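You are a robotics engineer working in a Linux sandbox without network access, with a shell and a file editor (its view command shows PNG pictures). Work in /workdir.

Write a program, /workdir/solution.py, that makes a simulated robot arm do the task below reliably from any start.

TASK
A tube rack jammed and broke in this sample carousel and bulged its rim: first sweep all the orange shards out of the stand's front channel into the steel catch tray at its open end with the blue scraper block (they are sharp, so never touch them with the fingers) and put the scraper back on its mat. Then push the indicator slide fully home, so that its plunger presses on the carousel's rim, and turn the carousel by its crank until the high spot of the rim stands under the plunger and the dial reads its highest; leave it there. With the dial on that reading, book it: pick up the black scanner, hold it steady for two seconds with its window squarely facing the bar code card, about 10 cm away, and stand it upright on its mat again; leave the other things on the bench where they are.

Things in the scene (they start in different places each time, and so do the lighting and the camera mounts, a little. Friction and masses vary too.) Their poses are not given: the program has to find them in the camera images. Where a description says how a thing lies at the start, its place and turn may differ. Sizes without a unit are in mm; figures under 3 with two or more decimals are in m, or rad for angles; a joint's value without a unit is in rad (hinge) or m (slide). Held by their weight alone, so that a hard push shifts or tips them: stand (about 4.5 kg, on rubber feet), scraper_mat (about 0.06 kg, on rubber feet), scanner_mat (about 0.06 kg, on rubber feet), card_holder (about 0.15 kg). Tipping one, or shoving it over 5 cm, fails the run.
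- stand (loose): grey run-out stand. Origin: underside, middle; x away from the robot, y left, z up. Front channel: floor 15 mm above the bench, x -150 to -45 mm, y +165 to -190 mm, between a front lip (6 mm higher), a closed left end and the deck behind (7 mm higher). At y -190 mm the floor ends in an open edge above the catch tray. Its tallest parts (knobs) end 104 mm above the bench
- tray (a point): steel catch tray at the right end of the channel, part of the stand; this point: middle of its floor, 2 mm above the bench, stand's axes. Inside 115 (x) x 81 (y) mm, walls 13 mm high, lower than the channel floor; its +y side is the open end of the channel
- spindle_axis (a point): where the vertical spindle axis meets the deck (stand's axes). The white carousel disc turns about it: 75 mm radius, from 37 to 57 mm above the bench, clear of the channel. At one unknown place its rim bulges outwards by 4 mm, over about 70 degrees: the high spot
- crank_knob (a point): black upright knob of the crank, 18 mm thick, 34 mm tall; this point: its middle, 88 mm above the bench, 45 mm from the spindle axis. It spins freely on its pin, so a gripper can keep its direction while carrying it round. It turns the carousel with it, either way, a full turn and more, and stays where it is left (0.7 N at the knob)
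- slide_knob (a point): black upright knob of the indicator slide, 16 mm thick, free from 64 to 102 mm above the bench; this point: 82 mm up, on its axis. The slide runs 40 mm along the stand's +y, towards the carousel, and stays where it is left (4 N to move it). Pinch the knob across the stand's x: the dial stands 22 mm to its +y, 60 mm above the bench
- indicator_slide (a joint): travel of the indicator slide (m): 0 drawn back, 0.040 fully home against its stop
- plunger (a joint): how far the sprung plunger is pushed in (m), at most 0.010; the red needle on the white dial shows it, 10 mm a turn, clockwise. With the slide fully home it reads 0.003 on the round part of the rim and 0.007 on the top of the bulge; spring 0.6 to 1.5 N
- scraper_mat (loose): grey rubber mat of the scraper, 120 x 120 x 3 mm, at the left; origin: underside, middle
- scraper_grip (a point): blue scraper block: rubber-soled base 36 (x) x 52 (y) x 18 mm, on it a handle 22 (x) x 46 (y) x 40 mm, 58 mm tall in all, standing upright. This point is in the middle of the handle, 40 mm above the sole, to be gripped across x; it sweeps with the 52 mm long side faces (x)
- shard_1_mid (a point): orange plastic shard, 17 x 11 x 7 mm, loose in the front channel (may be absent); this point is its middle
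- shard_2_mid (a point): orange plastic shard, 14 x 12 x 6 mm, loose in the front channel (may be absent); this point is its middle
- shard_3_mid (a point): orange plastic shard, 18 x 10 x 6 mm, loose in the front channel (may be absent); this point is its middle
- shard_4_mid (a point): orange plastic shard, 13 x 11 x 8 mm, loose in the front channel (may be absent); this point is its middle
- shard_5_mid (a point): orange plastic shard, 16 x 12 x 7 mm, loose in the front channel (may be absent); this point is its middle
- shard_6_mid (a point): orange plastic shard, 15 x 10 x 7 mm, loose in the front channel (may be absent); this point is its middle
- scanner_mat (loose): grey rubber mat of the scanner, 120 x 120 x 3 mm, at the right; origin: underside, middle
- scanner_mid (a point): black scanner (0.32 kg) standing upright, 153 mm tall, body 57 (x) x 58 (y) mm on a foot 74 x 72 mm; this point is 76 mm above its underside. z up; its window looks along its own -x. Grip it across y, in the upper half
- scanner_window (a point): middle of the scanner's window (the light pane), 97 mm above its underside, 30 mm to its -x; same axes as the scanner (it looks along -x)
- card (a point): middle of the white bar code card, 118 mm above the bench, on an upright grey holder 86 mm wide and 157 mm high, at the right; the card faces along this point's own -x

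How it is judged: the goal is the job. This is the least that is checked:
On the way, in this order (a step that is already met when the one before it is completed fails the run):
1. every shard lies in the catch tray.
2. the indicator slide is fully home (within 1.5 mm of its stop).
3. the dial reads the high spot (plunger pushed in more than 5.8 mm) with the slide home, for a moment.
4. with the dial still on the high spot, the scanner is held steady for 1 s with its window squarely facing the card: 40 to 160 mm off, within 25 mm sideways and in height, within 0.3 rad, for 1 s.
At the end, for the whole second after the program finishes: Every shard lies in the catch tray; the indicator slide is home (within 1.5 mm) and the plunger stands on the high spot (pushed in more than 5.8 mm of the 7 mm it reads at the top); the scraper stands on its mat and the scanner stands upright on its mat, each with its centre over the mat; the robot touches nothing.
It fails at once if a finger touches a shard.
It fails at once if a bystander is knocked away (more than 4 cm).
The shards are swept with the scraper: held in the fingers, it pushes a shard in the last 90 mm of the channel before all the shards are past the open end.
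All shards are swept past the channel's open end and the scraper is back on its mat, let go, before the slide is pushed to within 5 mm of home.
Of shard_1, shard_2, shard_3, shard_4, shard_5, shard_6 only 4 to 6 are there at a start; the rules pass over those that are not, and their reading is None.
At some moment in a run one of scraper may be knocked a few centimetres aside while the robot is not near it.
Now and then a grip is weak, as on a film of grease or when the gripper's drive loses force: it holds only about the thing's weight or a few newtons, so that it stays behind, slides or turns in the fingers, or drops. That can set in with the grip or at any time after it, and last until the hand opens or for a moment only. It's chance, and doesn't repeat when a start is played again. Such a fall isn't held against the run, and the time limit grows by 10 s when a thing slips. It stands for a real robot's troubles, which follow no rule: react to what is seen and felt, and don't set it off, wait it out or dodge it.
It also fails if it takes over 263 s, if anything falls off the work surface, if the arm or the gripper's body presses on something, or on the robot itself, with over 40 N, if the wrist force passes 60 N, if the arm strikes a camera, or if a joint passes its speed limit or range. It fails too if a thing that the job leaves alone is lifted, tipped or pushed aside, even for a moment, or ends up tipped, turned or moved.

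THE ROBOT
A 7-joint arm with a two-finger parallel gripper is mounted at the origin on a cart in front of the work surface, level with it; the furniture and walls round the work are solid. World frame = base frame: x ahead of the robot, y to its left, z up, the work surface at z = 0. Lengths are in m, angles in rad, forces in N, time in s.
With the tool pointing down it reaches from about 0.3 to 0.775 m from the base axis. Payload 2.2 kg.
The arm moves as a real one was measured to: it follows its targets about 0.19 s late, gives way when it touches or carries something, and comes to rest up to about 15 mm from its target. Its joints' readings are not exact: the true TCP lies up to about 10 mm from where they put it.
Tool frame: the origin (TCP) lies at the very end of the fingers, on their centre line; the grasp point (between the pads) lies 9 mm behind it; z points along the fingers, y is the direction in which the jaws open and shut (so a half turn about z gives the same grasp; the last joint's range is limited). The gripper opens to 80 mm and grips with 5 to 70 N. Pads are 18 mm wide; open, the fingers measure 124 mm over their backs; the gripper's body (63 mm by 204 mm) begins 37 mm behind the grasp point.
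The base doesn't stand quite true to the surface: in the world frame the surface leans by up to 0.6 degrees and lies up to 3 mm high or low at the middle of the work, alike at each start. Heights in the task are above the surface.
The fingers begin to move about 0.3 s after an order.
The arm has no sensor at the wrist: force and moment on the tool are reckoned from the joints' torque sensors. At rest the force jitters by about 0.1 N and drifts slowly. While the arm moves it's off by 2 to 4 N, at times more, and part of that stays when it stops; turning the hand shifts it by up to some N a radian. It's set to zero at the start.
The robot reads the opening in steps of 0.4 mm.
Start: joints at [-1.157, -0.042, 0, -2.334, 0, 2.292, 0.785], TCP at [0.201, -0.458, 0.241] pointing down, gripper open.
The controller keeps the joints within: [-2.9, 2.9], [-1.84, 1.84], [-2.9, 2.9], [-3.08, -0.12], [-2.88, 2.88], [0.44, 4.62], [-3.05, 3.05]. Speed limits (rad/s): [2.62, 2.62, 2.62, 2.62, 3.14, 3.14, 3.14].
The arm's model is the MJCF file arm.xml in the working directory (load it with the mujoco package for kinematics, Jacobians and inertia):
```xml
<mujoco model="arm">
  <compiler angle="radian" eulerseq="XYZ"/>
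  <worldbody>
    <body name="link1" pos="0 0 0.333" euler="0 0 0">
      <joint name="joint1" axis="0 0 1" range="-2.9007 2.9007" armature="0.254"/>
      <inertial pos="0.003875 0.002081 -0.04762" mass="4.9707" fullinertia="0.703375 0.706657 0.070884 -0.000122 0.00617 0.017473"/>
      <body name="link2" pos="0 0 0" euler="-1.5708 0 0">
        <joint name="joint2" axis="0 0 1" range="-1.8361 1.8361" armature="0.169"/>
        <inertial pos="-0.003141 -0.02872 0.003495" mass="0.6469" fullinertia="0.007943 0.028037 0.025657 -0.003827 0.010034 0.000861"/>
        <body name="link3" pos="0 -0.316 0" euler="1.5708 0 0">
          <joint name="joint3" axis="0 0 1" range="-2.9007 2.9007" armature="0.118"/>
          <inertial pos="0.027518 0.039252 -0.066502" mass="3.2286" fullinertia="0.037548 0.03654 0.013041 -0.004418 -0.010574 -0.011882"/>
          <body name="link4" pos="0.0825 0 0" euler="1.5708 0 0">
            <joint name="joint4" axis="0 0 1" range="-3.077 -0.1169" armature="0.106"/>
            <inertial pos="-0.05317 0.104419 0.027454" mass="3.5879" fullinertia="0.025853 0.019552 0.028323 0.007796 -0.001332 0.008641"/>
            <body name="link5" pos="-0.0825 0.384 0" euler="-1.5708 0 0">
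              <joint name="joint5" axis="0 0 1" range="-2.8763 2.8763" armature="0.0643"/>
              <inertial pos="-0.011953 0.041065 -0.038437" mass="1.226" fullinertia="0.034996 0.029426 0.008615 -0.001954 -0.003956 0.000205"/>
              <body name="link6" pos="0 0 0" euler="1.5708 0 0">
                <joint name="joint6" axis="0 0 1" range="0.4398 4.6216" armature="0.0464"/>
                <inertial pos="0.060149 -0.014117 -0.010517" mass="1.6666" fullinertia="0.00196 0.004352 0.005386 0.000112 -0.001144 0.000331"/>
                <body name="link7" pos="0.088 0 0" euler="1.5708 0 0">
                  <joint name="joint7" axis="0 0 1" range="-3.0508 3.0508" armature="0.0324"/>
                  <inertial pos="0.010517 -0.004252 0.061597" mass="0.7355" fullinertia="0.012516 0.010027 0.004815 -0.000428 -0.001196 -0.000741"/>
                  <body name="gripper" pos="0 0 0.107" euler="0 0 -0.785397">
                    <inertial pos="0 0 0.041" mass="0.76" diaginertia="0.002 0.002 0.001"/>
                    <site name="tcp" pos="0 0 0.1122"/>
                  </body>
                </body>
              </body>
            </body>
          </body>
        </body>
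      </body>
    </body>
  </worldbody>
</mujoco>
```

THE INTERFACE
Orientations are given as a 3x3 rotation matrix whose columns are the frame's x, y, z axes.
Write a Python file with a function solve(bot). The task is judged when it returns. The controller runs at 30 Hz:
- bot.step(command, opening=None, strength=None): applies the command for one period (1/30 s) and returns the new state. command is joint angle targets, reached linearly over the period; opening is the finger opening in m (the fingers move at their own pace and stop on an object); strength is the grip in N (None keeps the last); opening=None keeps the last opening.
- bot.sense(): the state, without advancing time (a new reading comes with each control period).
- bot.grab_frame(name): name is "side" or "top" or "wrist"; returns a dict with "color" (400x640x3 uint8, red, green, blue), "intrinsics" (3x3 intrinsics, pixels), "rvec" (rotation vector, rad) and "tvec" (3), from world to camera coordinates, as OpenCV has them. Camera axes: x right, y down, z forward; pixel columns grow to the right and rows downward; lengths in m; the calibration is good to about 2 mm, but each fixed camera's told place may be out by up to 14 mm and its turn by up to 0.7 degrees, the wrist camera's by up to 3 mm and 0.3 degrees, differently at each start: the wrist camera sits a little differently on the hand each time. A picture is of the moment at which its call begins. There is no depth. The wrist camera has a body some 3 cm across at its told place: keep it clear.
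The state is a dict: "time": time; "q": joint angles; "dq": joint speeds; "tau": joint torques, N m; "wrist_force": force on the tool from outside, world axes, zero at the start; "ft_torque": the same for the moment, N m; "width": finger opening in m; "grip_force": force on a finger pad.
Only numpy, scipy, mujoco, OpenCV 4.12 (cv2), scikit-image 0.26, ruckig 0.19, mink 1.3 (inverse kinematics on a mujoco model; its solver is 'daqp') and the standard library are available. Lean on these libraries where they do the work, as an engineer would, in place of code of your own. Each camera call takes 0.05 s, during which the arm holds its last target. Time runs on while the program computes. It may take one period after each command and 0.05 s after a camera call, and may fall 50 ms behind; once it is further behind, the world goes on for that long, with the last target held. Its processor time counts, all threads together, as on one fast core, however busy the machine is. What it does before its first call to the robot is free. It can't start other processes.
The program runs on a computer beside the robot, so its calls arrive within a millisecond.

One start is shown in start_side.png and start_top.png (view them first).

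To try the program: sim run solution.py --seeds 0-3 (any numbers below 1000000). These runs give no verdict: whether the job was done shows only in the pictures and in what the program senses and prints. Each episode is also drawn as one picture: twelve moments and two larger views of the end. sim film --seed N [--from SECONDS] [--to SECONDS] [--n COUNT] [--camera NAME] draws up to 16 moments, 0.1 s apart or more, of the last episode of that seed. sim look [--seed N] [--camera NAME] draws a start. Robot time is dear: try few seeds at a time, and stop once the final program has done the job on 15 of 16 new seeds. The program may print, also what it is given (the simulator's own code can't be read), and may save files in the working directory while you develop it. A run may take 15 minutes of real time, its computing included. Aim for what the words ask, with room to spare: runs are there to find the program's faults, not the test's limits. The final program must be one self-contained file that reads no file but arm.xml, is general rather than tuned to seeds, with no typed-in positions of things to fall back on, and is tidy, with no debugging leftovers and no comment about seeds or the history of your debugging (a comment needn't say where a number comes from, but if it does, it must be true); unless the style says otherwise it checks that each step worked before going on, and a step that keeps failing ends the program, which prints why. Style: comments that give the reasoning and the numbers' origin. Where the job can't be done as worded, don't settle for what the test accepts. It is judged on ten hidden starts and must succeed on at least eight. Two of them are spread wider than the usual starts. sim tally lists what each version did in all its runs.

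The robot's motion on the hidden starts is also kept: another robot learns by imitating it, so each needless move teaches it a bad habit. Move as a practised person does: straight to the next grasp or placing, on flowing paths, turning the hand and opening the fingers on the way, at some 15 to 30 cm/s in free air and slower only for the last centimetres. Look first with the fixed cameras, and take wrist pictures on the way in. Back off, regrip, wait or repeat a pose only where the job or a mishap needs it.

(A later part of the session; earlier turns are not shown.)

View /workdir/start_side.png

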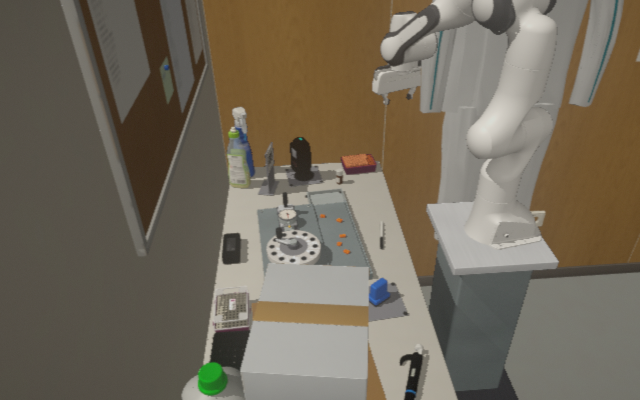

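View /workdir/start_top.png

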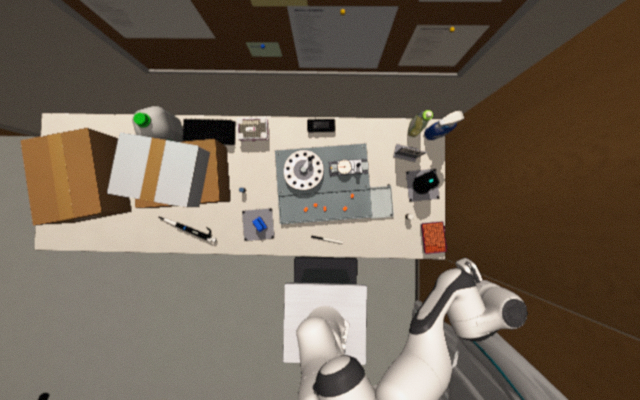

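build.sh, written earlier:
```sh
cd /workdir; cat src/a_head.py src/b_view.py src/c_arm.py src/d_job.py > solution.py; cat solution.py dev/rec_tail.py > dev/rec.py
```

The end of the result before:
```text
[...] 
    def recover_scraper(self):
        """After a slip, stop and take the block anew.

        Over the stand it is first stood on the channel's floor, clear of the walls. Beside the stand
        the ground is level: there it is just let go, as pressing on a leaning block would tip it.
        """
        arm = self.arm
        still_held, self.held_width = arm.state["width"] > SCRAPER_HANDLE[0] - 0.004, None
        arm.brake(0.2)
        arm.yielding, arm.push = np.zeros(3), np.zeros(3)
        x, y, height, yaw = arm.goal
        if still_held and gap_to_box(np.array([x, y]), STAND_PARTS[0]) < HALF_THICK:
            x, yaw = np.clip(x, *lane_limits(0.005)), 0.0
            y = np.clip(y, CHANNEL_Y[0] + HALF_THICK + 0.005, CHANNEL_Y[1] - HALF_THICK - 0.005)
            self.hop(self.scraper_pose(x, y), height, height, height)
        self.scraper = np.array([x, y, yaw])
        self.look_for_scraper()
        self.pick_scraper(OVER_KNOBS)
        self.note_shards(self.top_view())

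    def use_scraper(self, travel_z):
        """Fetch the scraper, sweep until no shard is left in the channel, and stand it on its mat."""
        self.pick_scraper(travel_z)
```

```bash
cd /workdir && (cd dev && python - <<'E'
from ed import *
sub('b_view.py',('count, labels, stats, _ =','_, labels, stats, _ ='))
sub('c_arm.py',('''        if len(view.spots):
            expected''','''        if len(view.spots):
            expected'''),('self.pair_up(view, expected, slopes)','self.pair_up(view, slopes)'),('def pair_up(self, view, expected, slopes)','def pair_up(self, view, slopes)'),
('''    JOINT_SPRING, JOINT_DAMPER = np.diag([40, 30, 50, 25, 35, 25, 10]), np.diag([5.5, 7, 5, 5.7, 3, 2.5, 1.2])''','''    JOINT_SPRING = np.diag([40, 30, 50, 25, 35, 25, 10])
    JOINT_DAMPER = np.diag([5.5, 7, 5, 5.7, 3, 2.5, 1.2])'''))
sub('d_job.py',('# Being 30 mm off the plan takes about 25 N, well short of the force limits.','# Being 30 mm off the plan takes about 33 N (measured), short of the 40 N limit.'),
('"""The fingers close further as a thing slides out; their force fails before it does."""','"""A grip has failed if its force drops to a few newtons or the fingers close further."""'))
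E
) && sh dev/build.sh && sed -n 732p solution.py; awk 'length>110{print FNR": "$0}' solution.py; grep -n -i "seed\|debug\|todo" solution.py
```

```text
            inverse @ np.r_[lean @ rate[:3], lean[:, 2] * rate[3]]
733:             for rate in ((after - before) / (2 * self.PERIOD), (after - 2 * pose + before) / self.PERIOD ** 2))
```

```bash
cd /workdir && (cd dev && python - <<'E'
from ed import *
sub('c_arm.py',('''        speed, acceleration = (
            inverse @ np.r_[lean @ rate[:3], lean[:, 2] * rate[3]]
            for rate in ((after - before) / (2 * self.PERIOD), (after - 2 * pose + before) / self.PERIOD ** 2))''','''        rates = (after - before) / (2 * self.PERIOD), (after - 2 * pose + before) / self.PERIOD ** 2
        speed, acceleration = (inverse @ np.r_[lean @ rate[:3], lean[:, 2] * rate[3]] for rate in rates)'''))
E
) && sh dev/build.sh && sim run solution.py --seeds 100-103
```

```text
seed 100: ran (48.48 s, 0.12 s of it while the program computed)
  peaks (forces smoothed over 0.04 s; joint_speed as a share of its limit): {'wrist_N': 9.94, 'joint_speed': 0.61}
  printed:
    channel swept
    slide home: the dial reads 2.76 mm
    not yet on the high spot
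    high spot: the dial reads 6.65 mm
    the scanner slipped
    reading booked
    job done
seed 101: ran (43.42 s, 0.12 s of it while the program computed)
  peaks (forces smoothed over 0.04 s; joint_speed as a share of its limit): {'wrist_N': 14.67, 'joint_speed': 0.48}
  printed:
    channel swept
    slide home: the dial reads 2.76 mm
    high spot: the dial reads 6.68 mm
    reading booked
    the scraper is off its mat
    job done
seed 102: ran (34.43 s, 0.11 s of it while the program computed)
  peaks (forces smoothed over 0.04 s; joint_speed as a share of its limit): {'wrist_N': 10.59, 'joint_speed': 0.52}
  printed:
    channel swept
    slide home: the dial reads 2.75 mm
    high spot: the dial reads 6.67 mm
    reading booked
    job done
seed 103: ran (51.73 s, 0.12 s of it while the program computed)
  peaks (forces smoothed over 0.04 s; joint_speed as a share of its limit): {'wrist_N': 25.77, 'joint_speed': 0.5}
  printed:
    channel swept
    slide home: the dial reads 2.76 mm
    high spot: the dial reads 6.69 mm
    reading booked
    the scraper is off its mat
    stopped: could not pick up the scraper: it is not standing upright and free
seed 100 drawn, picture: /workdir/pics/film_45_100.png
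seed 101 drawn, picture: /workdir/pics/film_45_101.png
seed 102 drawn, picture: /workdir/pics/film_45_102.png
seed 103 drawn, picture: /workdir/pics/film_45_103.png
4 run
```

View /workdir/pics/film_45_103.png

View /workdir/pics/film_45_100.png

View /workdir/pics/film_45_101.png

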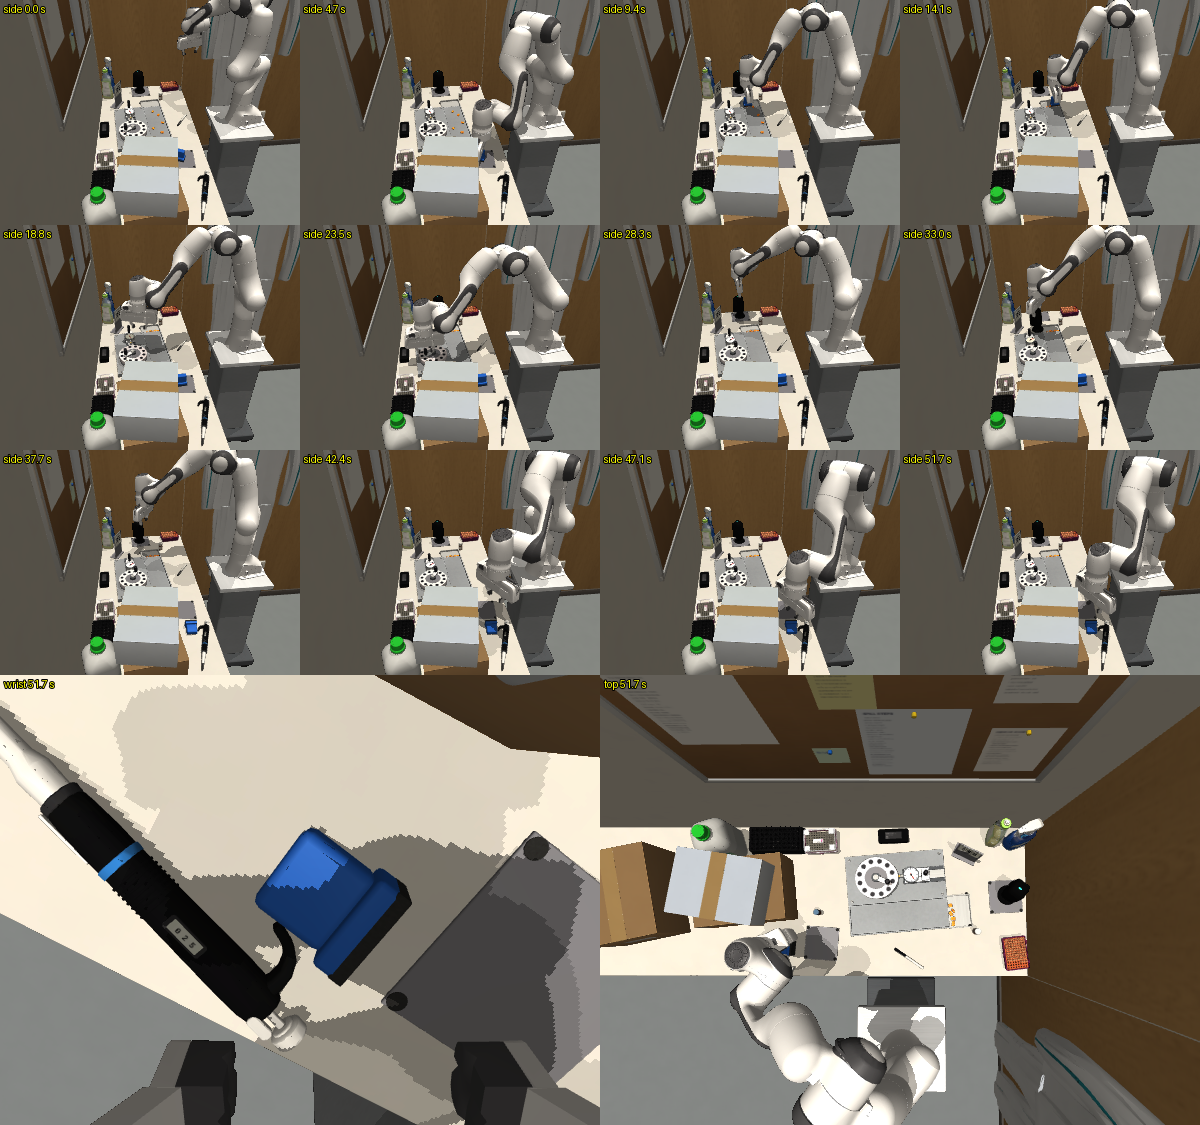

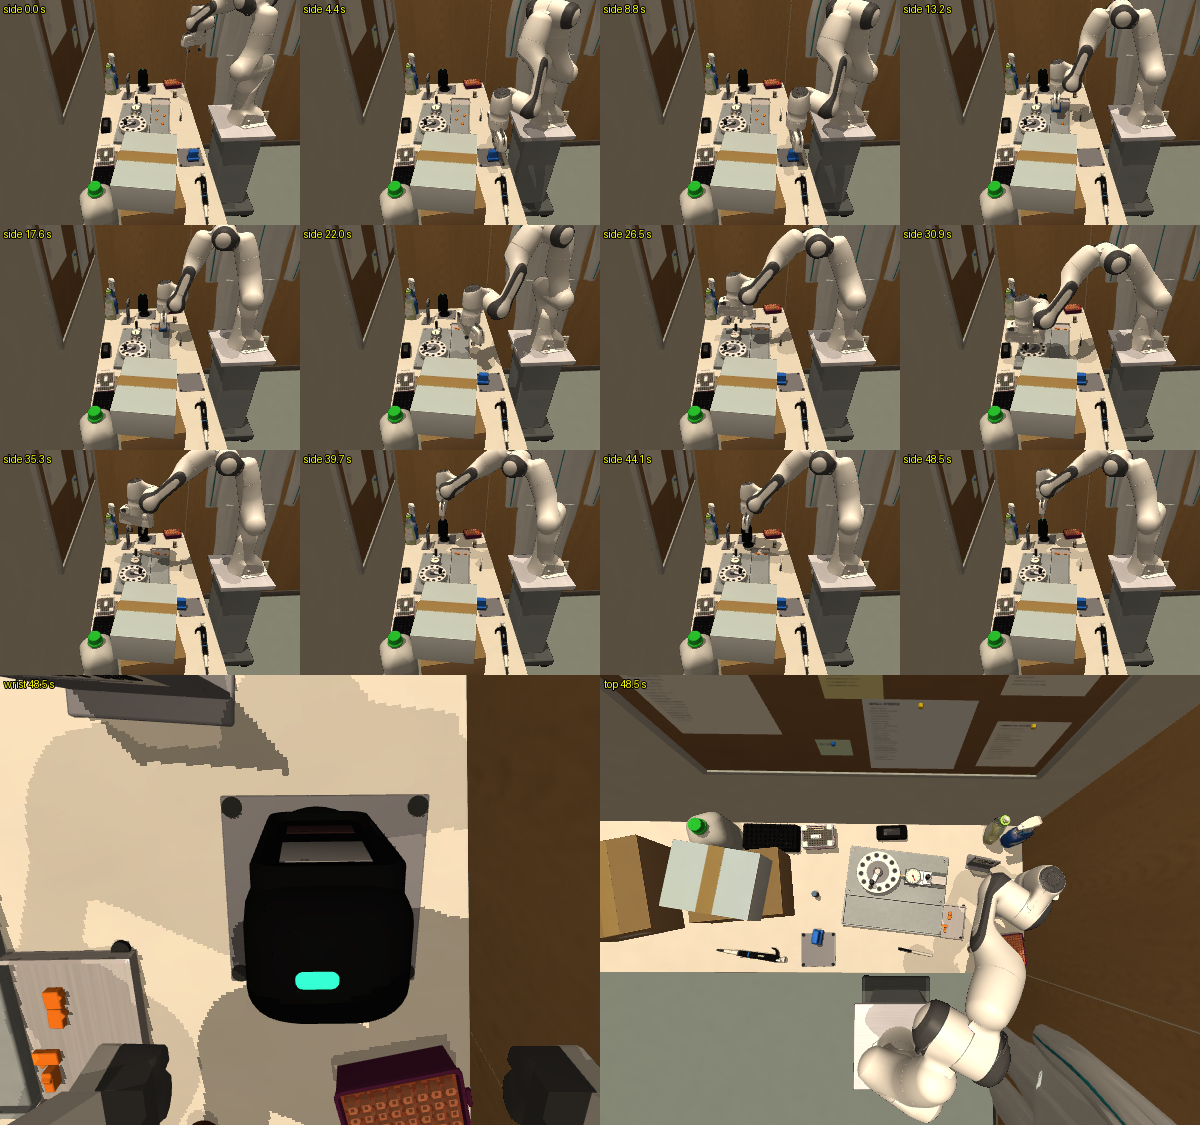

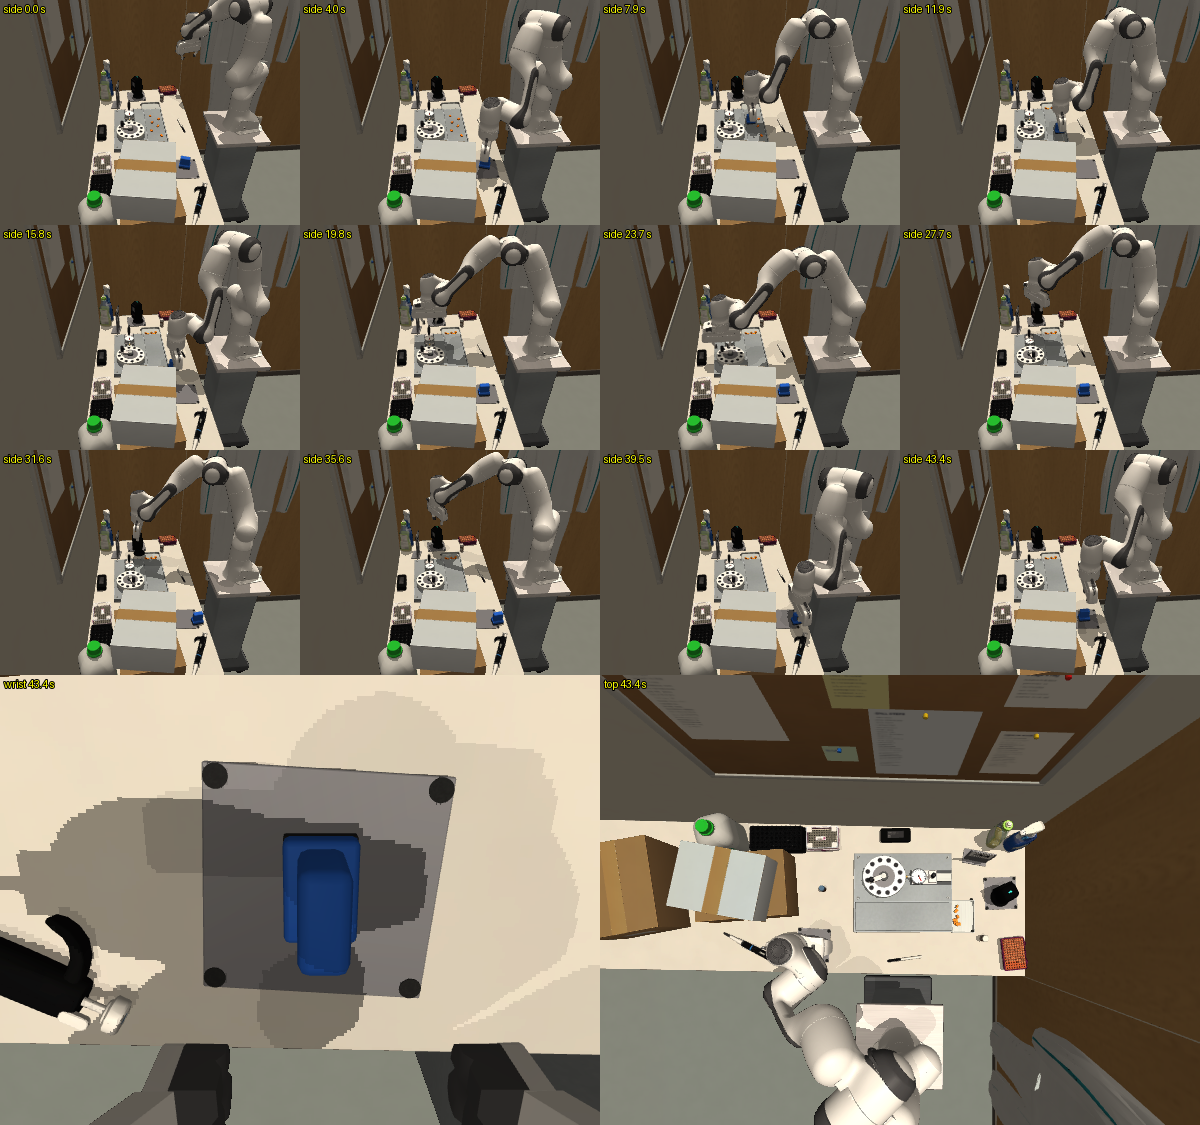

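```bash
cd /workdir && sim film --seed 103 --from 33 --to 38 --n 16 --camera side; sim run dev/rec.py --seeds 100,103 2>&1 | tail -30; sim tally | tail -3
```

```text
picture: /workdir/pics/part_6_103.png
seed 100: ran (45.53 s, 0.15 s of it while the program computed)
  peaks (forces smoothed over 0.04 s; joint_speed as a share of its limit): {'wrist_N': 9.97, 'joint_speed': 0.61}
  printed:
    channel swept
    slide home: the dial reads 2.76 mm
    not yet on the high spot
    high spot: the dial reads 6.65 mm
    reading booked
    job done
    t 44.0583
    rec 391661 cal [ 0.      0.0075  0.0034  0.0013  0.0125 -0.0048  0.      0.0016  0.0005  0.0007  0.0022 -0.0011 -0.0006  0.5688  0.0182  0.0018  0.0018  0.0036 -0.1175  0.1463  0.0116] 123
seed 103: ran (51.94 s, 0.21 s of it while the program computed)
  peaks (forces smoothed over 0.04 s; joint_speed as a share of its limit): {'wrist_N': 25.42, 'joint_speed': 0.5}
  printed:
    channel swept
    slide home: the dial reads 2.76 mm
    high spot: the dial reads 6.70 mm
    reading booked
    the scraper is off its mat
    stopped: could not pick up the scraper: it is not standing upright and free
    t 50.4417
    rec 39e9db cal [ 0.      0.0052  0.0064 -0.0005  0.0129 -0.0032  0.0002  0.0009 -0.0008  0.0008  0.0027 -0.0017 -0.0004  0.5728  0.0242  0.0022  0.0025  0.0039  0.0822 -0.3495  0.0002] 83
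seed 100 drawn, picture: /workdir/pics/film_47_100.png
seed 103 drawn, picture: /workdir/pics/film_47_103.png
2 run
version 14, dev/recf.py: 2 runs, on seeds 6-7; peak wrist force 18 N, highest fall 20 mm, largest shift of a thing to be left alone 0 mm
version 15, solution.py as it stands: 4 runs, on seeds 100-103; peak wrist force 26 N, highest fall 4 mm, largest shift of a thing to be left alone 0 mm
version 16, dev/rec.py: 2 runs, on seeds 100,103; peak wrist force 25 N, highest fall 3 mm, largest shift of a thing to be left alone 0 mm
```

```bash
cd /workdir && python dev/show.py 391661 0 10 && cp pics/w.png pics/w1.png && python dev/show.py 39e9db 37 51
```

View /workdir/pics/w1.png

View /workdir/pics/w.png

View /workdir/pics/part_6_103.png

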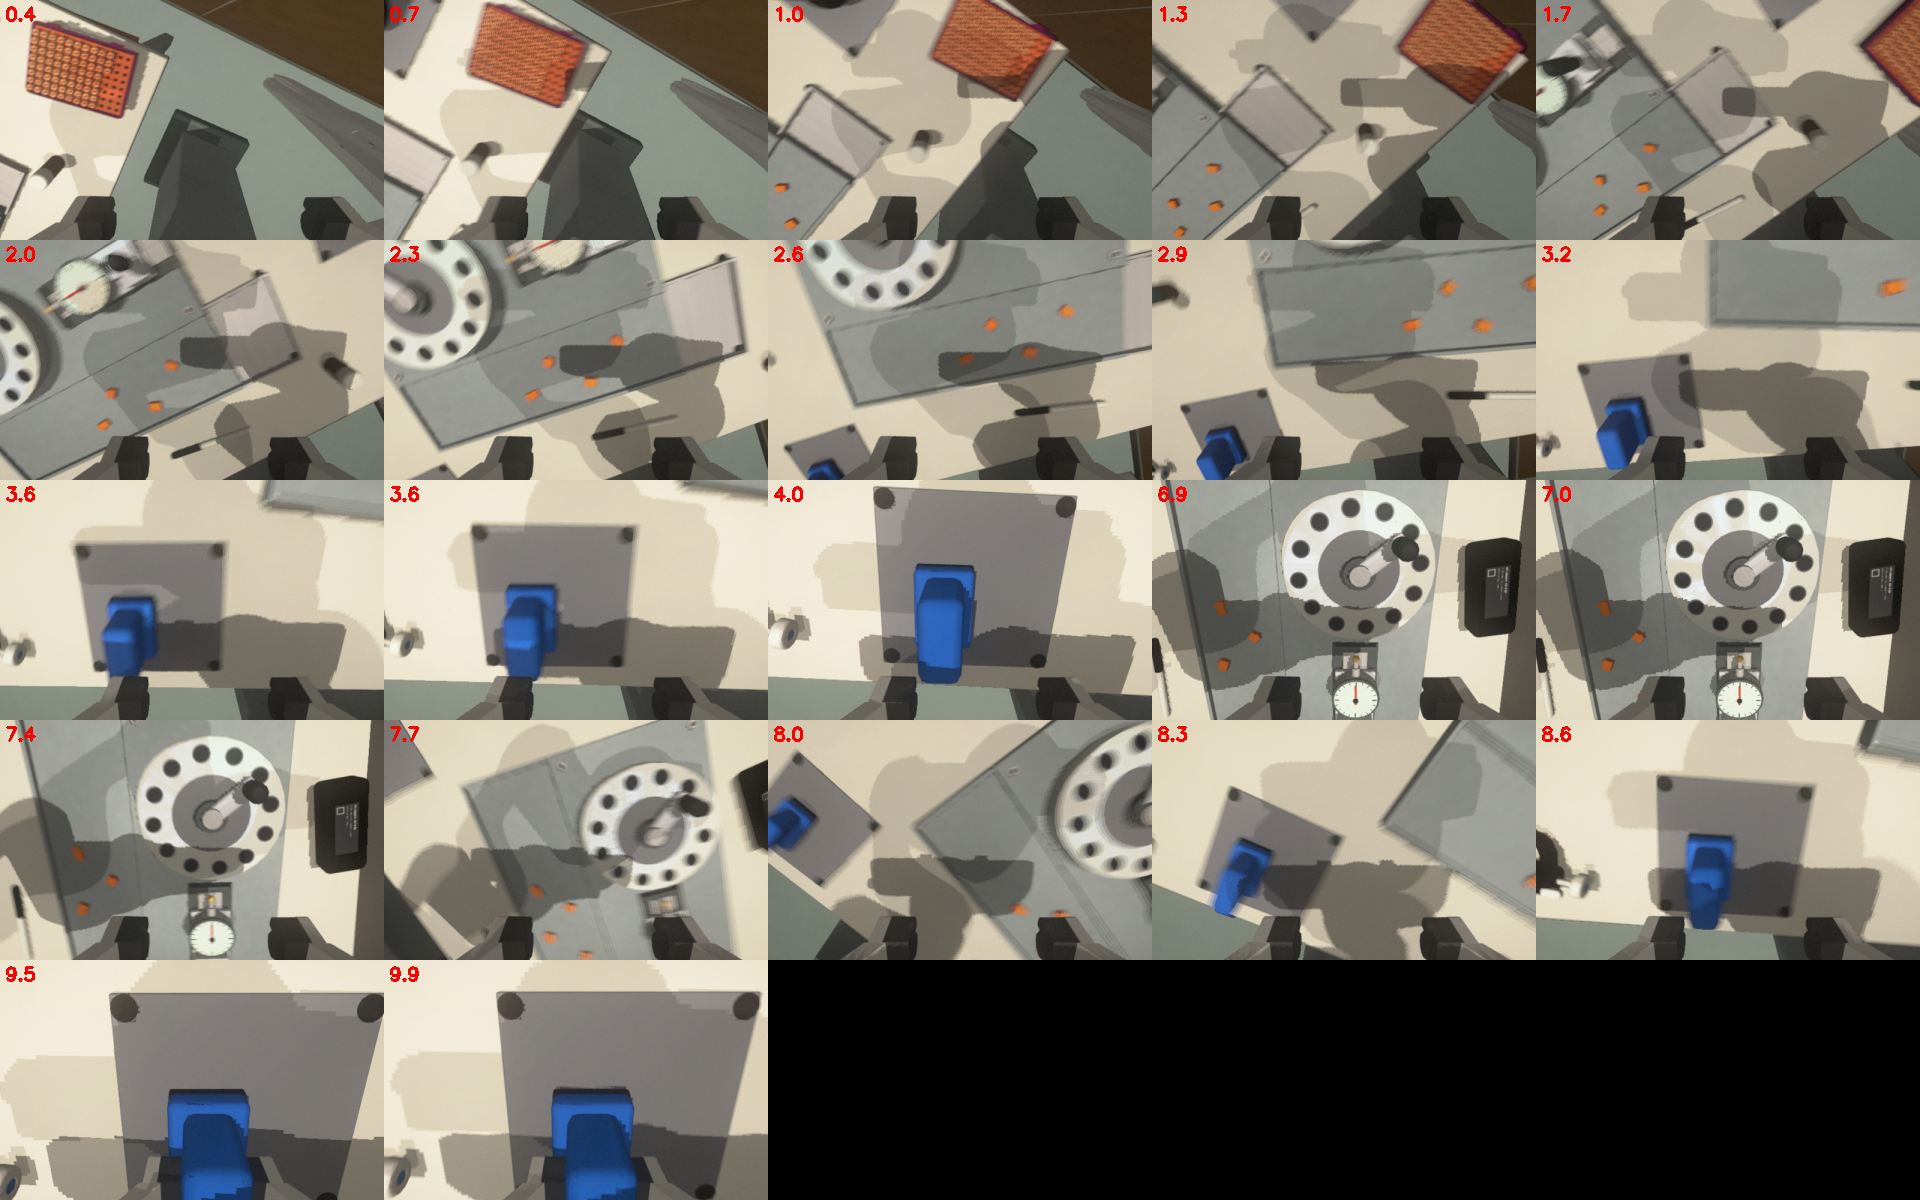

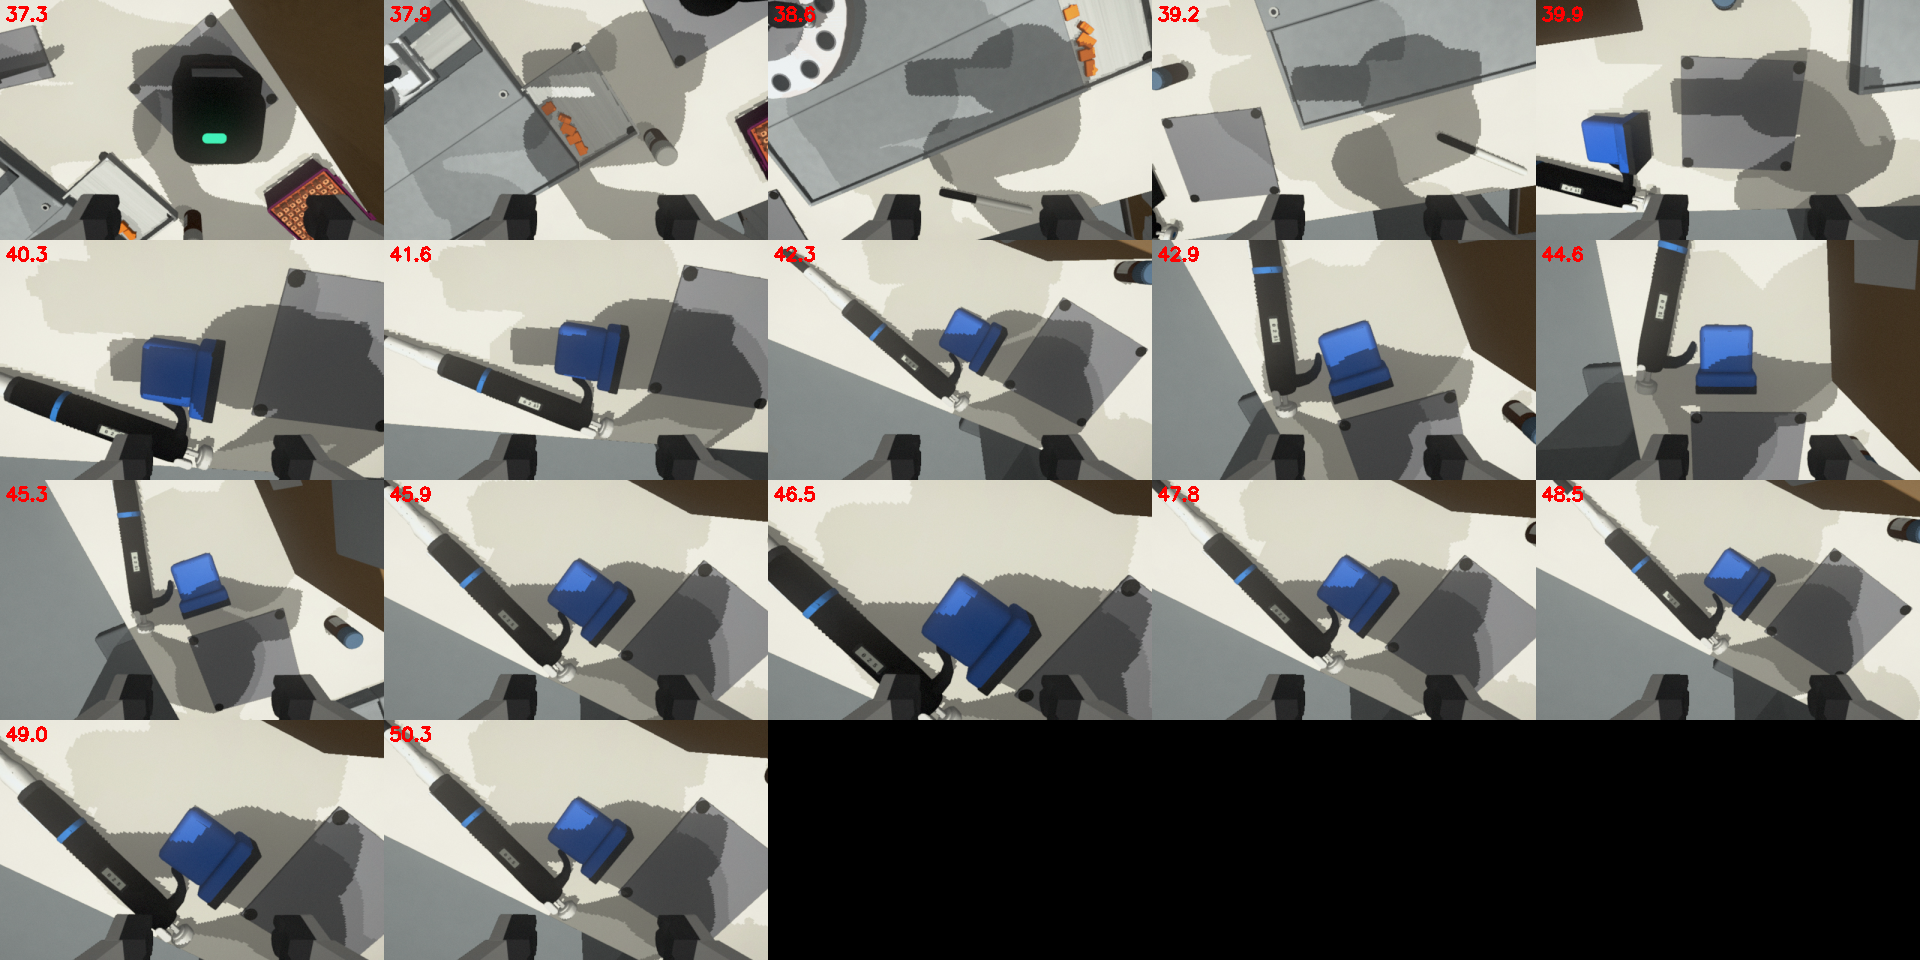

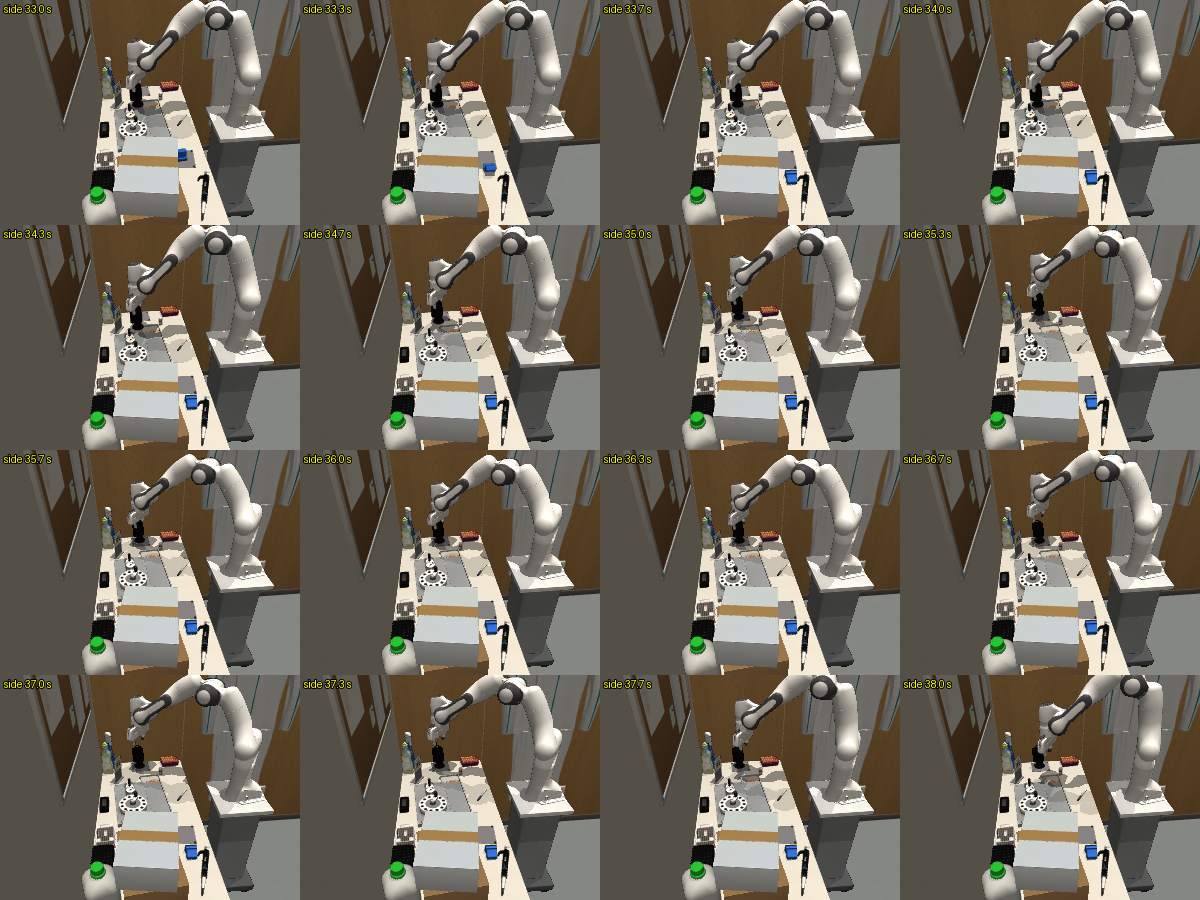

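```bash
cd /workdir && cat > dev/t_flip.py <<'E'
import mujoco,numpy as np,itertools,sys
from scipy.interpolate import CubicSpline
def run(mg,mf,mass,du,dz,a=.007,pre=.003,zend=.021,T=.7,W=.066,k=800,dens=1):
    xml=f'''<mujoco><option timestep=".001" cone="elliptic" impratio="5" integrator="implicitfast"/><default><geom solref=".004 1"/></default><worldbody>
<geom type="plane" size="1 1 1" friction="{mg}" priority="1"/>
<body pos="0 0 0"><freejoint/><geom type="box" size=".009 .026 .018" pos="-.009 0 .018" mass="{mass*.45*dens}"/><geom type="box" size=".02 .023 .011" pos="-.038 0 .018" mass="{mass*.55}"/></body>
<body gravcomp="1"><joint type="slide" axis="1 0 0"/><joint type="slide" axis="0 0 1"/><geom type="box" size=".005 .009 .025" pos=".005 0 .025" friction="{mf}" priority="2" mass="4"/><geom type="box" size=".005 .009 .025" pos="{-W-.005} 0 .025" friction="{mf}" priority="2" mass=".1"/><geom type="box" size=".1 .03 .01" pos="{-W/2} 0 .056" mass=".1"/></body></worldbody></mujoco>'''
    m=mujoco.MjModel.from_xml_string(xml);d=mujoco.MjData(m)
    th=np.linspace(0,np.arccos(zend/np.hypot(a,.036))+np.arctan2(a,.036),7)
    P=np.vstack([[-.0065-a,.0386],np.c_[-a*np.cos(th)+.036*np.sin(th),a*np.sin(th)+.036*np.cos(th)]])
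    P[:,1]-=pre*np.interp(np.arange(8),[0,4,7],[1,1,0]);P=np.vstack([P,[.038,zend],[.046,zend+.004]])+[du,dz]
    s=np.r_[0,np.cumsum(np.linalg.norm(np.diff(P,axis=0),axis=1))];C=CubicSpline(s/s[-1],P)
    sm=lambda x:(lambda y:y*y*(3-2*y))(np.clip(x,0,1))
    ref=lambda t:C(sm((t-1.)/T))+[0,.03*(1-sm((t-.5)/.5))+.06*sm((t-1-T)/.6)]
    d.qpos[7:]=ref(0);F=0
    while d.time<3:
        t=d.time;r0,r1,r2=ref(t-.001),ref(t),ref(t+.001)
        d.qfrc_applied[6:]=k*(r1-d.qpos[7:])+80*((r2-r0)/.002-d.qvel[6:])+4.2*(r2-2*r1+r0)/1e-6
        mujoco.mj_step(m,d)
    return -d.xmat[1][6]>.98
if __name__=='__main__':
  for a,pre,zend,T in ((.007,.003,.021,.7),(.007,.005,.021,.7),(.005,.004,.021,.7),(.007,.004,.018,.7),(.007,.004,.021,1.1),(.009,.004,.021,.7),(.007,.004,.021,.5)):
    out={}
    for mg,mf in ((.3,.8),(.5,.6),(.5,1.),(.9,1.2)):
        out[mg,mf]=''.join('#' if run(mg,mf,.08,du,dz,a,pre,zend,T) else '.' for du,dz in ((0,0),(.003,0),(-.003,0),(0,.002),(0,-.003),(.002,.002)))
    print(a,pre,zend,T,out,flush=True)
E
time python dev/t_flip.py
```

```bash
cd /workdir && cat > dev/t_tmp.py <<'E'
from load import *
R,V=load('391661');I=[]
for v in V:
    if 1.9<v.t<2.7:
        im=v.color.copy()
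        red, green, blue = cv2.split(v.color);value = cv2.max(red, cv2.max(green, blue))
        ground = cv2.morphologyEx(value, cv2.MORPH_CLOSE, np.ones((71, 71), np.uint8));mask = ((value < 0.45 * ground) & (ground > 50)).astype(np.uint8)
        im[mask>0,0]=255
        for s in v.spots: cv2.circle(im,(int(s[0]),int(s[1])),int(s[2]/2)+3,(0,255,0))
        I.append(im);print(v.t,v.spots.round(1).tolist())
        for o in cv2.findContours(mask, cv2.RETR_LIST, cv2.CHAIN_APPROX_NONE)[0]:
            if 20<len(o)<250:
                c,ax,_=cv2.fitEllipse(o)
                if c[1]<200 and c[0]<330: print('    ',np.round(c),np.round(ax,1),round(cv2.contourArea(o)/(np.pi/4*ax[0]*ax[1]),2))
for v in V:
    if 22<v.t<33: 
        r=trace_rim(v);print(round(v.t,1),v.hand.round(3),len(r),find_crank(v),read_dial(v,.04))
save('a',grid(I,3))
E
python dev/t_tmp.py 2>/dev/null; python dev/show.py 391661 22 34
```

View /workdir/pics/a.png

View /workdir/pics/w.png

```text
0.007 0.003 0.021 0.7 {(0.3, 0.8): '..#...', (0.5, 0.6): '......', (0.5, 1.0): '......', (0.9, 1.2): '....#.'}
0.007 0.005 0.021 0.7 {(0.3, 0.8): '..#...', (0.5, 0.6): '....#.', (0.5, 1.0): '......', (0.9, 1.2): '....#.'}
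0.005 0.004 0.021 0.7 {(0.3, 0.8): '..#...', (0.5, 0.6): '......', (0.5, 1.0): '......', (0.9, 1.2): '..#...'}
0.007 0.004 0.018 0.7 {(0.3, 0.8): '..#.#.', (0.5, 0.6): '....#.', (0.5, 1.0): '....#.', (0.9, 1.2): '....#.'}
0.007 0.004 0.021 1.1 {(0.3, 0.8): '..#...', (0.5, 0.6): '..#.#.', (0.5, 1.0): '..#.#.', (0.9, 1.2): '..#.#.'}
0.009 0.004 0.021 0.7 {(0.3, 0.8): '..#...', (0.5, 0.6): '....#.', (0.5, 1.0): '....#.', (0.9, 1.2): '....#.'}
0.007 0.004 0.021 0.5 {(0.3, 0.8): '..#...', (0.5, 0.6): '......', (0.5, 1.0): '......', (0.9, 1.2): '......'}

real	1m58.128s
user	1m57.757s
sys	0m0.242s
```

```text
1.975 [[490.5, 192.3, 11.8], [543.3, 24.8, 19.5]]
     [ 36. 184.] [12.2 22.2] 0.99
     [  8. 141.] [12.5 22.8] 0.98
     [ 48. 133.] [27.5 60.7] 0.67
     [189.  76.] [ 9.7 22. ] 0.61
     [215.  89.] [  4.8 142.9] 0.67
     [261.  45.] [10.4 12.5] 0.58
     [195.  39.] [26.9 49.9] 0.89
2.2917 []
     [ 69. 189.] [11.7 21.6] 0.99
     [113. 178.] [12.4 21.4] 0.99
     [ 20. 176.] [11.6 22. ] 0.99
     [143. 146.] [13.1 21.9] 0.99
     [150.  98.] [13.9 23.1] 0.99
     [59. 98.] [36.5 47.8] 0.64
     [131.  46.] [13.6 24.1] 0.99
     [166.  41.] [ 4.4 21.8] 0.12
     [140.   5.] [ 2.8 13. ] 0.59
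     [88.  7.] [13.5 20.9] 0.94
2.6083 [[465.0, 212.0, 1.1]]
     [174.  87.] [14.4 23.3] 0.99
     [225.  81.] [14.9 23.1] 0.99
     [124.  65.] [13.6 24. ] 0.99
     [265.  50.] [15.2 23.6] 0.99
     [86. 19.] [13.6 25.4] 0.99
     [288.   4.] [ 9.4 16.9] 0.86
     [193.   3.] [ 3.7 14.2] 0.77
22.2 [-0.112  0.055  0.14   0.747] 19 None None
22.5 [-0.058 -0.016  0.14   1.027] 59 None None
22.8 [-0.005 -0.087  0.14   1.308] 23 None None
23.1 [ 0.032 -0.137  0.136  1.501] 0 None (np.float64(0.039999999999999994), np.float64(0.004946903425204383))
23.4 [ 0.045 -0.155  0.117  1.573] 0 None (np.float64(0.010846485101142722), np.float64(-1.9521467826377828e-05))
26.0 [ 0.045 -0.116  0.077  1.572] 0 None (np.float64(0.04042912287707483), np.float64(0.0027632521090575238))
26.3 [ 0.046 -0.116  0.084  1.572] 0 None (np.float64(0.04040508385249299), np.float64(0.002766390548663446))
26.6 [ 0.046 -0.114  0.138  1.573] 0 None (np.float64(0.04023714797294339), np.float64(0.002767386267203109))
26.9 [ 0.054 -0.065  0.161  1.57 ] 57 None None
27.2 [0.069 0.022 0.158 1.57 ] 114 4.372049776245795 None
27.4 [0.075 0.059 0.145 1.571] 119 4.354596483725852 None
27.7 [0.08  0.087 0.12  1.57 ] 59 0.6457718232379019 None
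28.9 [0.045 0.061 0.219 1.57 ] 147 0.6544984694978736 None
29.3 [0.052 0.065 0.211 1.571] 164 0.6632251157578453 None
29.6 [0.078 0.085 0.165 1.571] 78 4.276056667386108 None
32.3 [-0.     0.073  0.079  1.57 ] 18 2.6354471705114375 None
32.6 [0.001 0.073 0.093 1.57 ] 26 2.8099800957108707 None
32.9 [0.001 0.065 0.156 1.552] 77 2.8448866807507573 None
```

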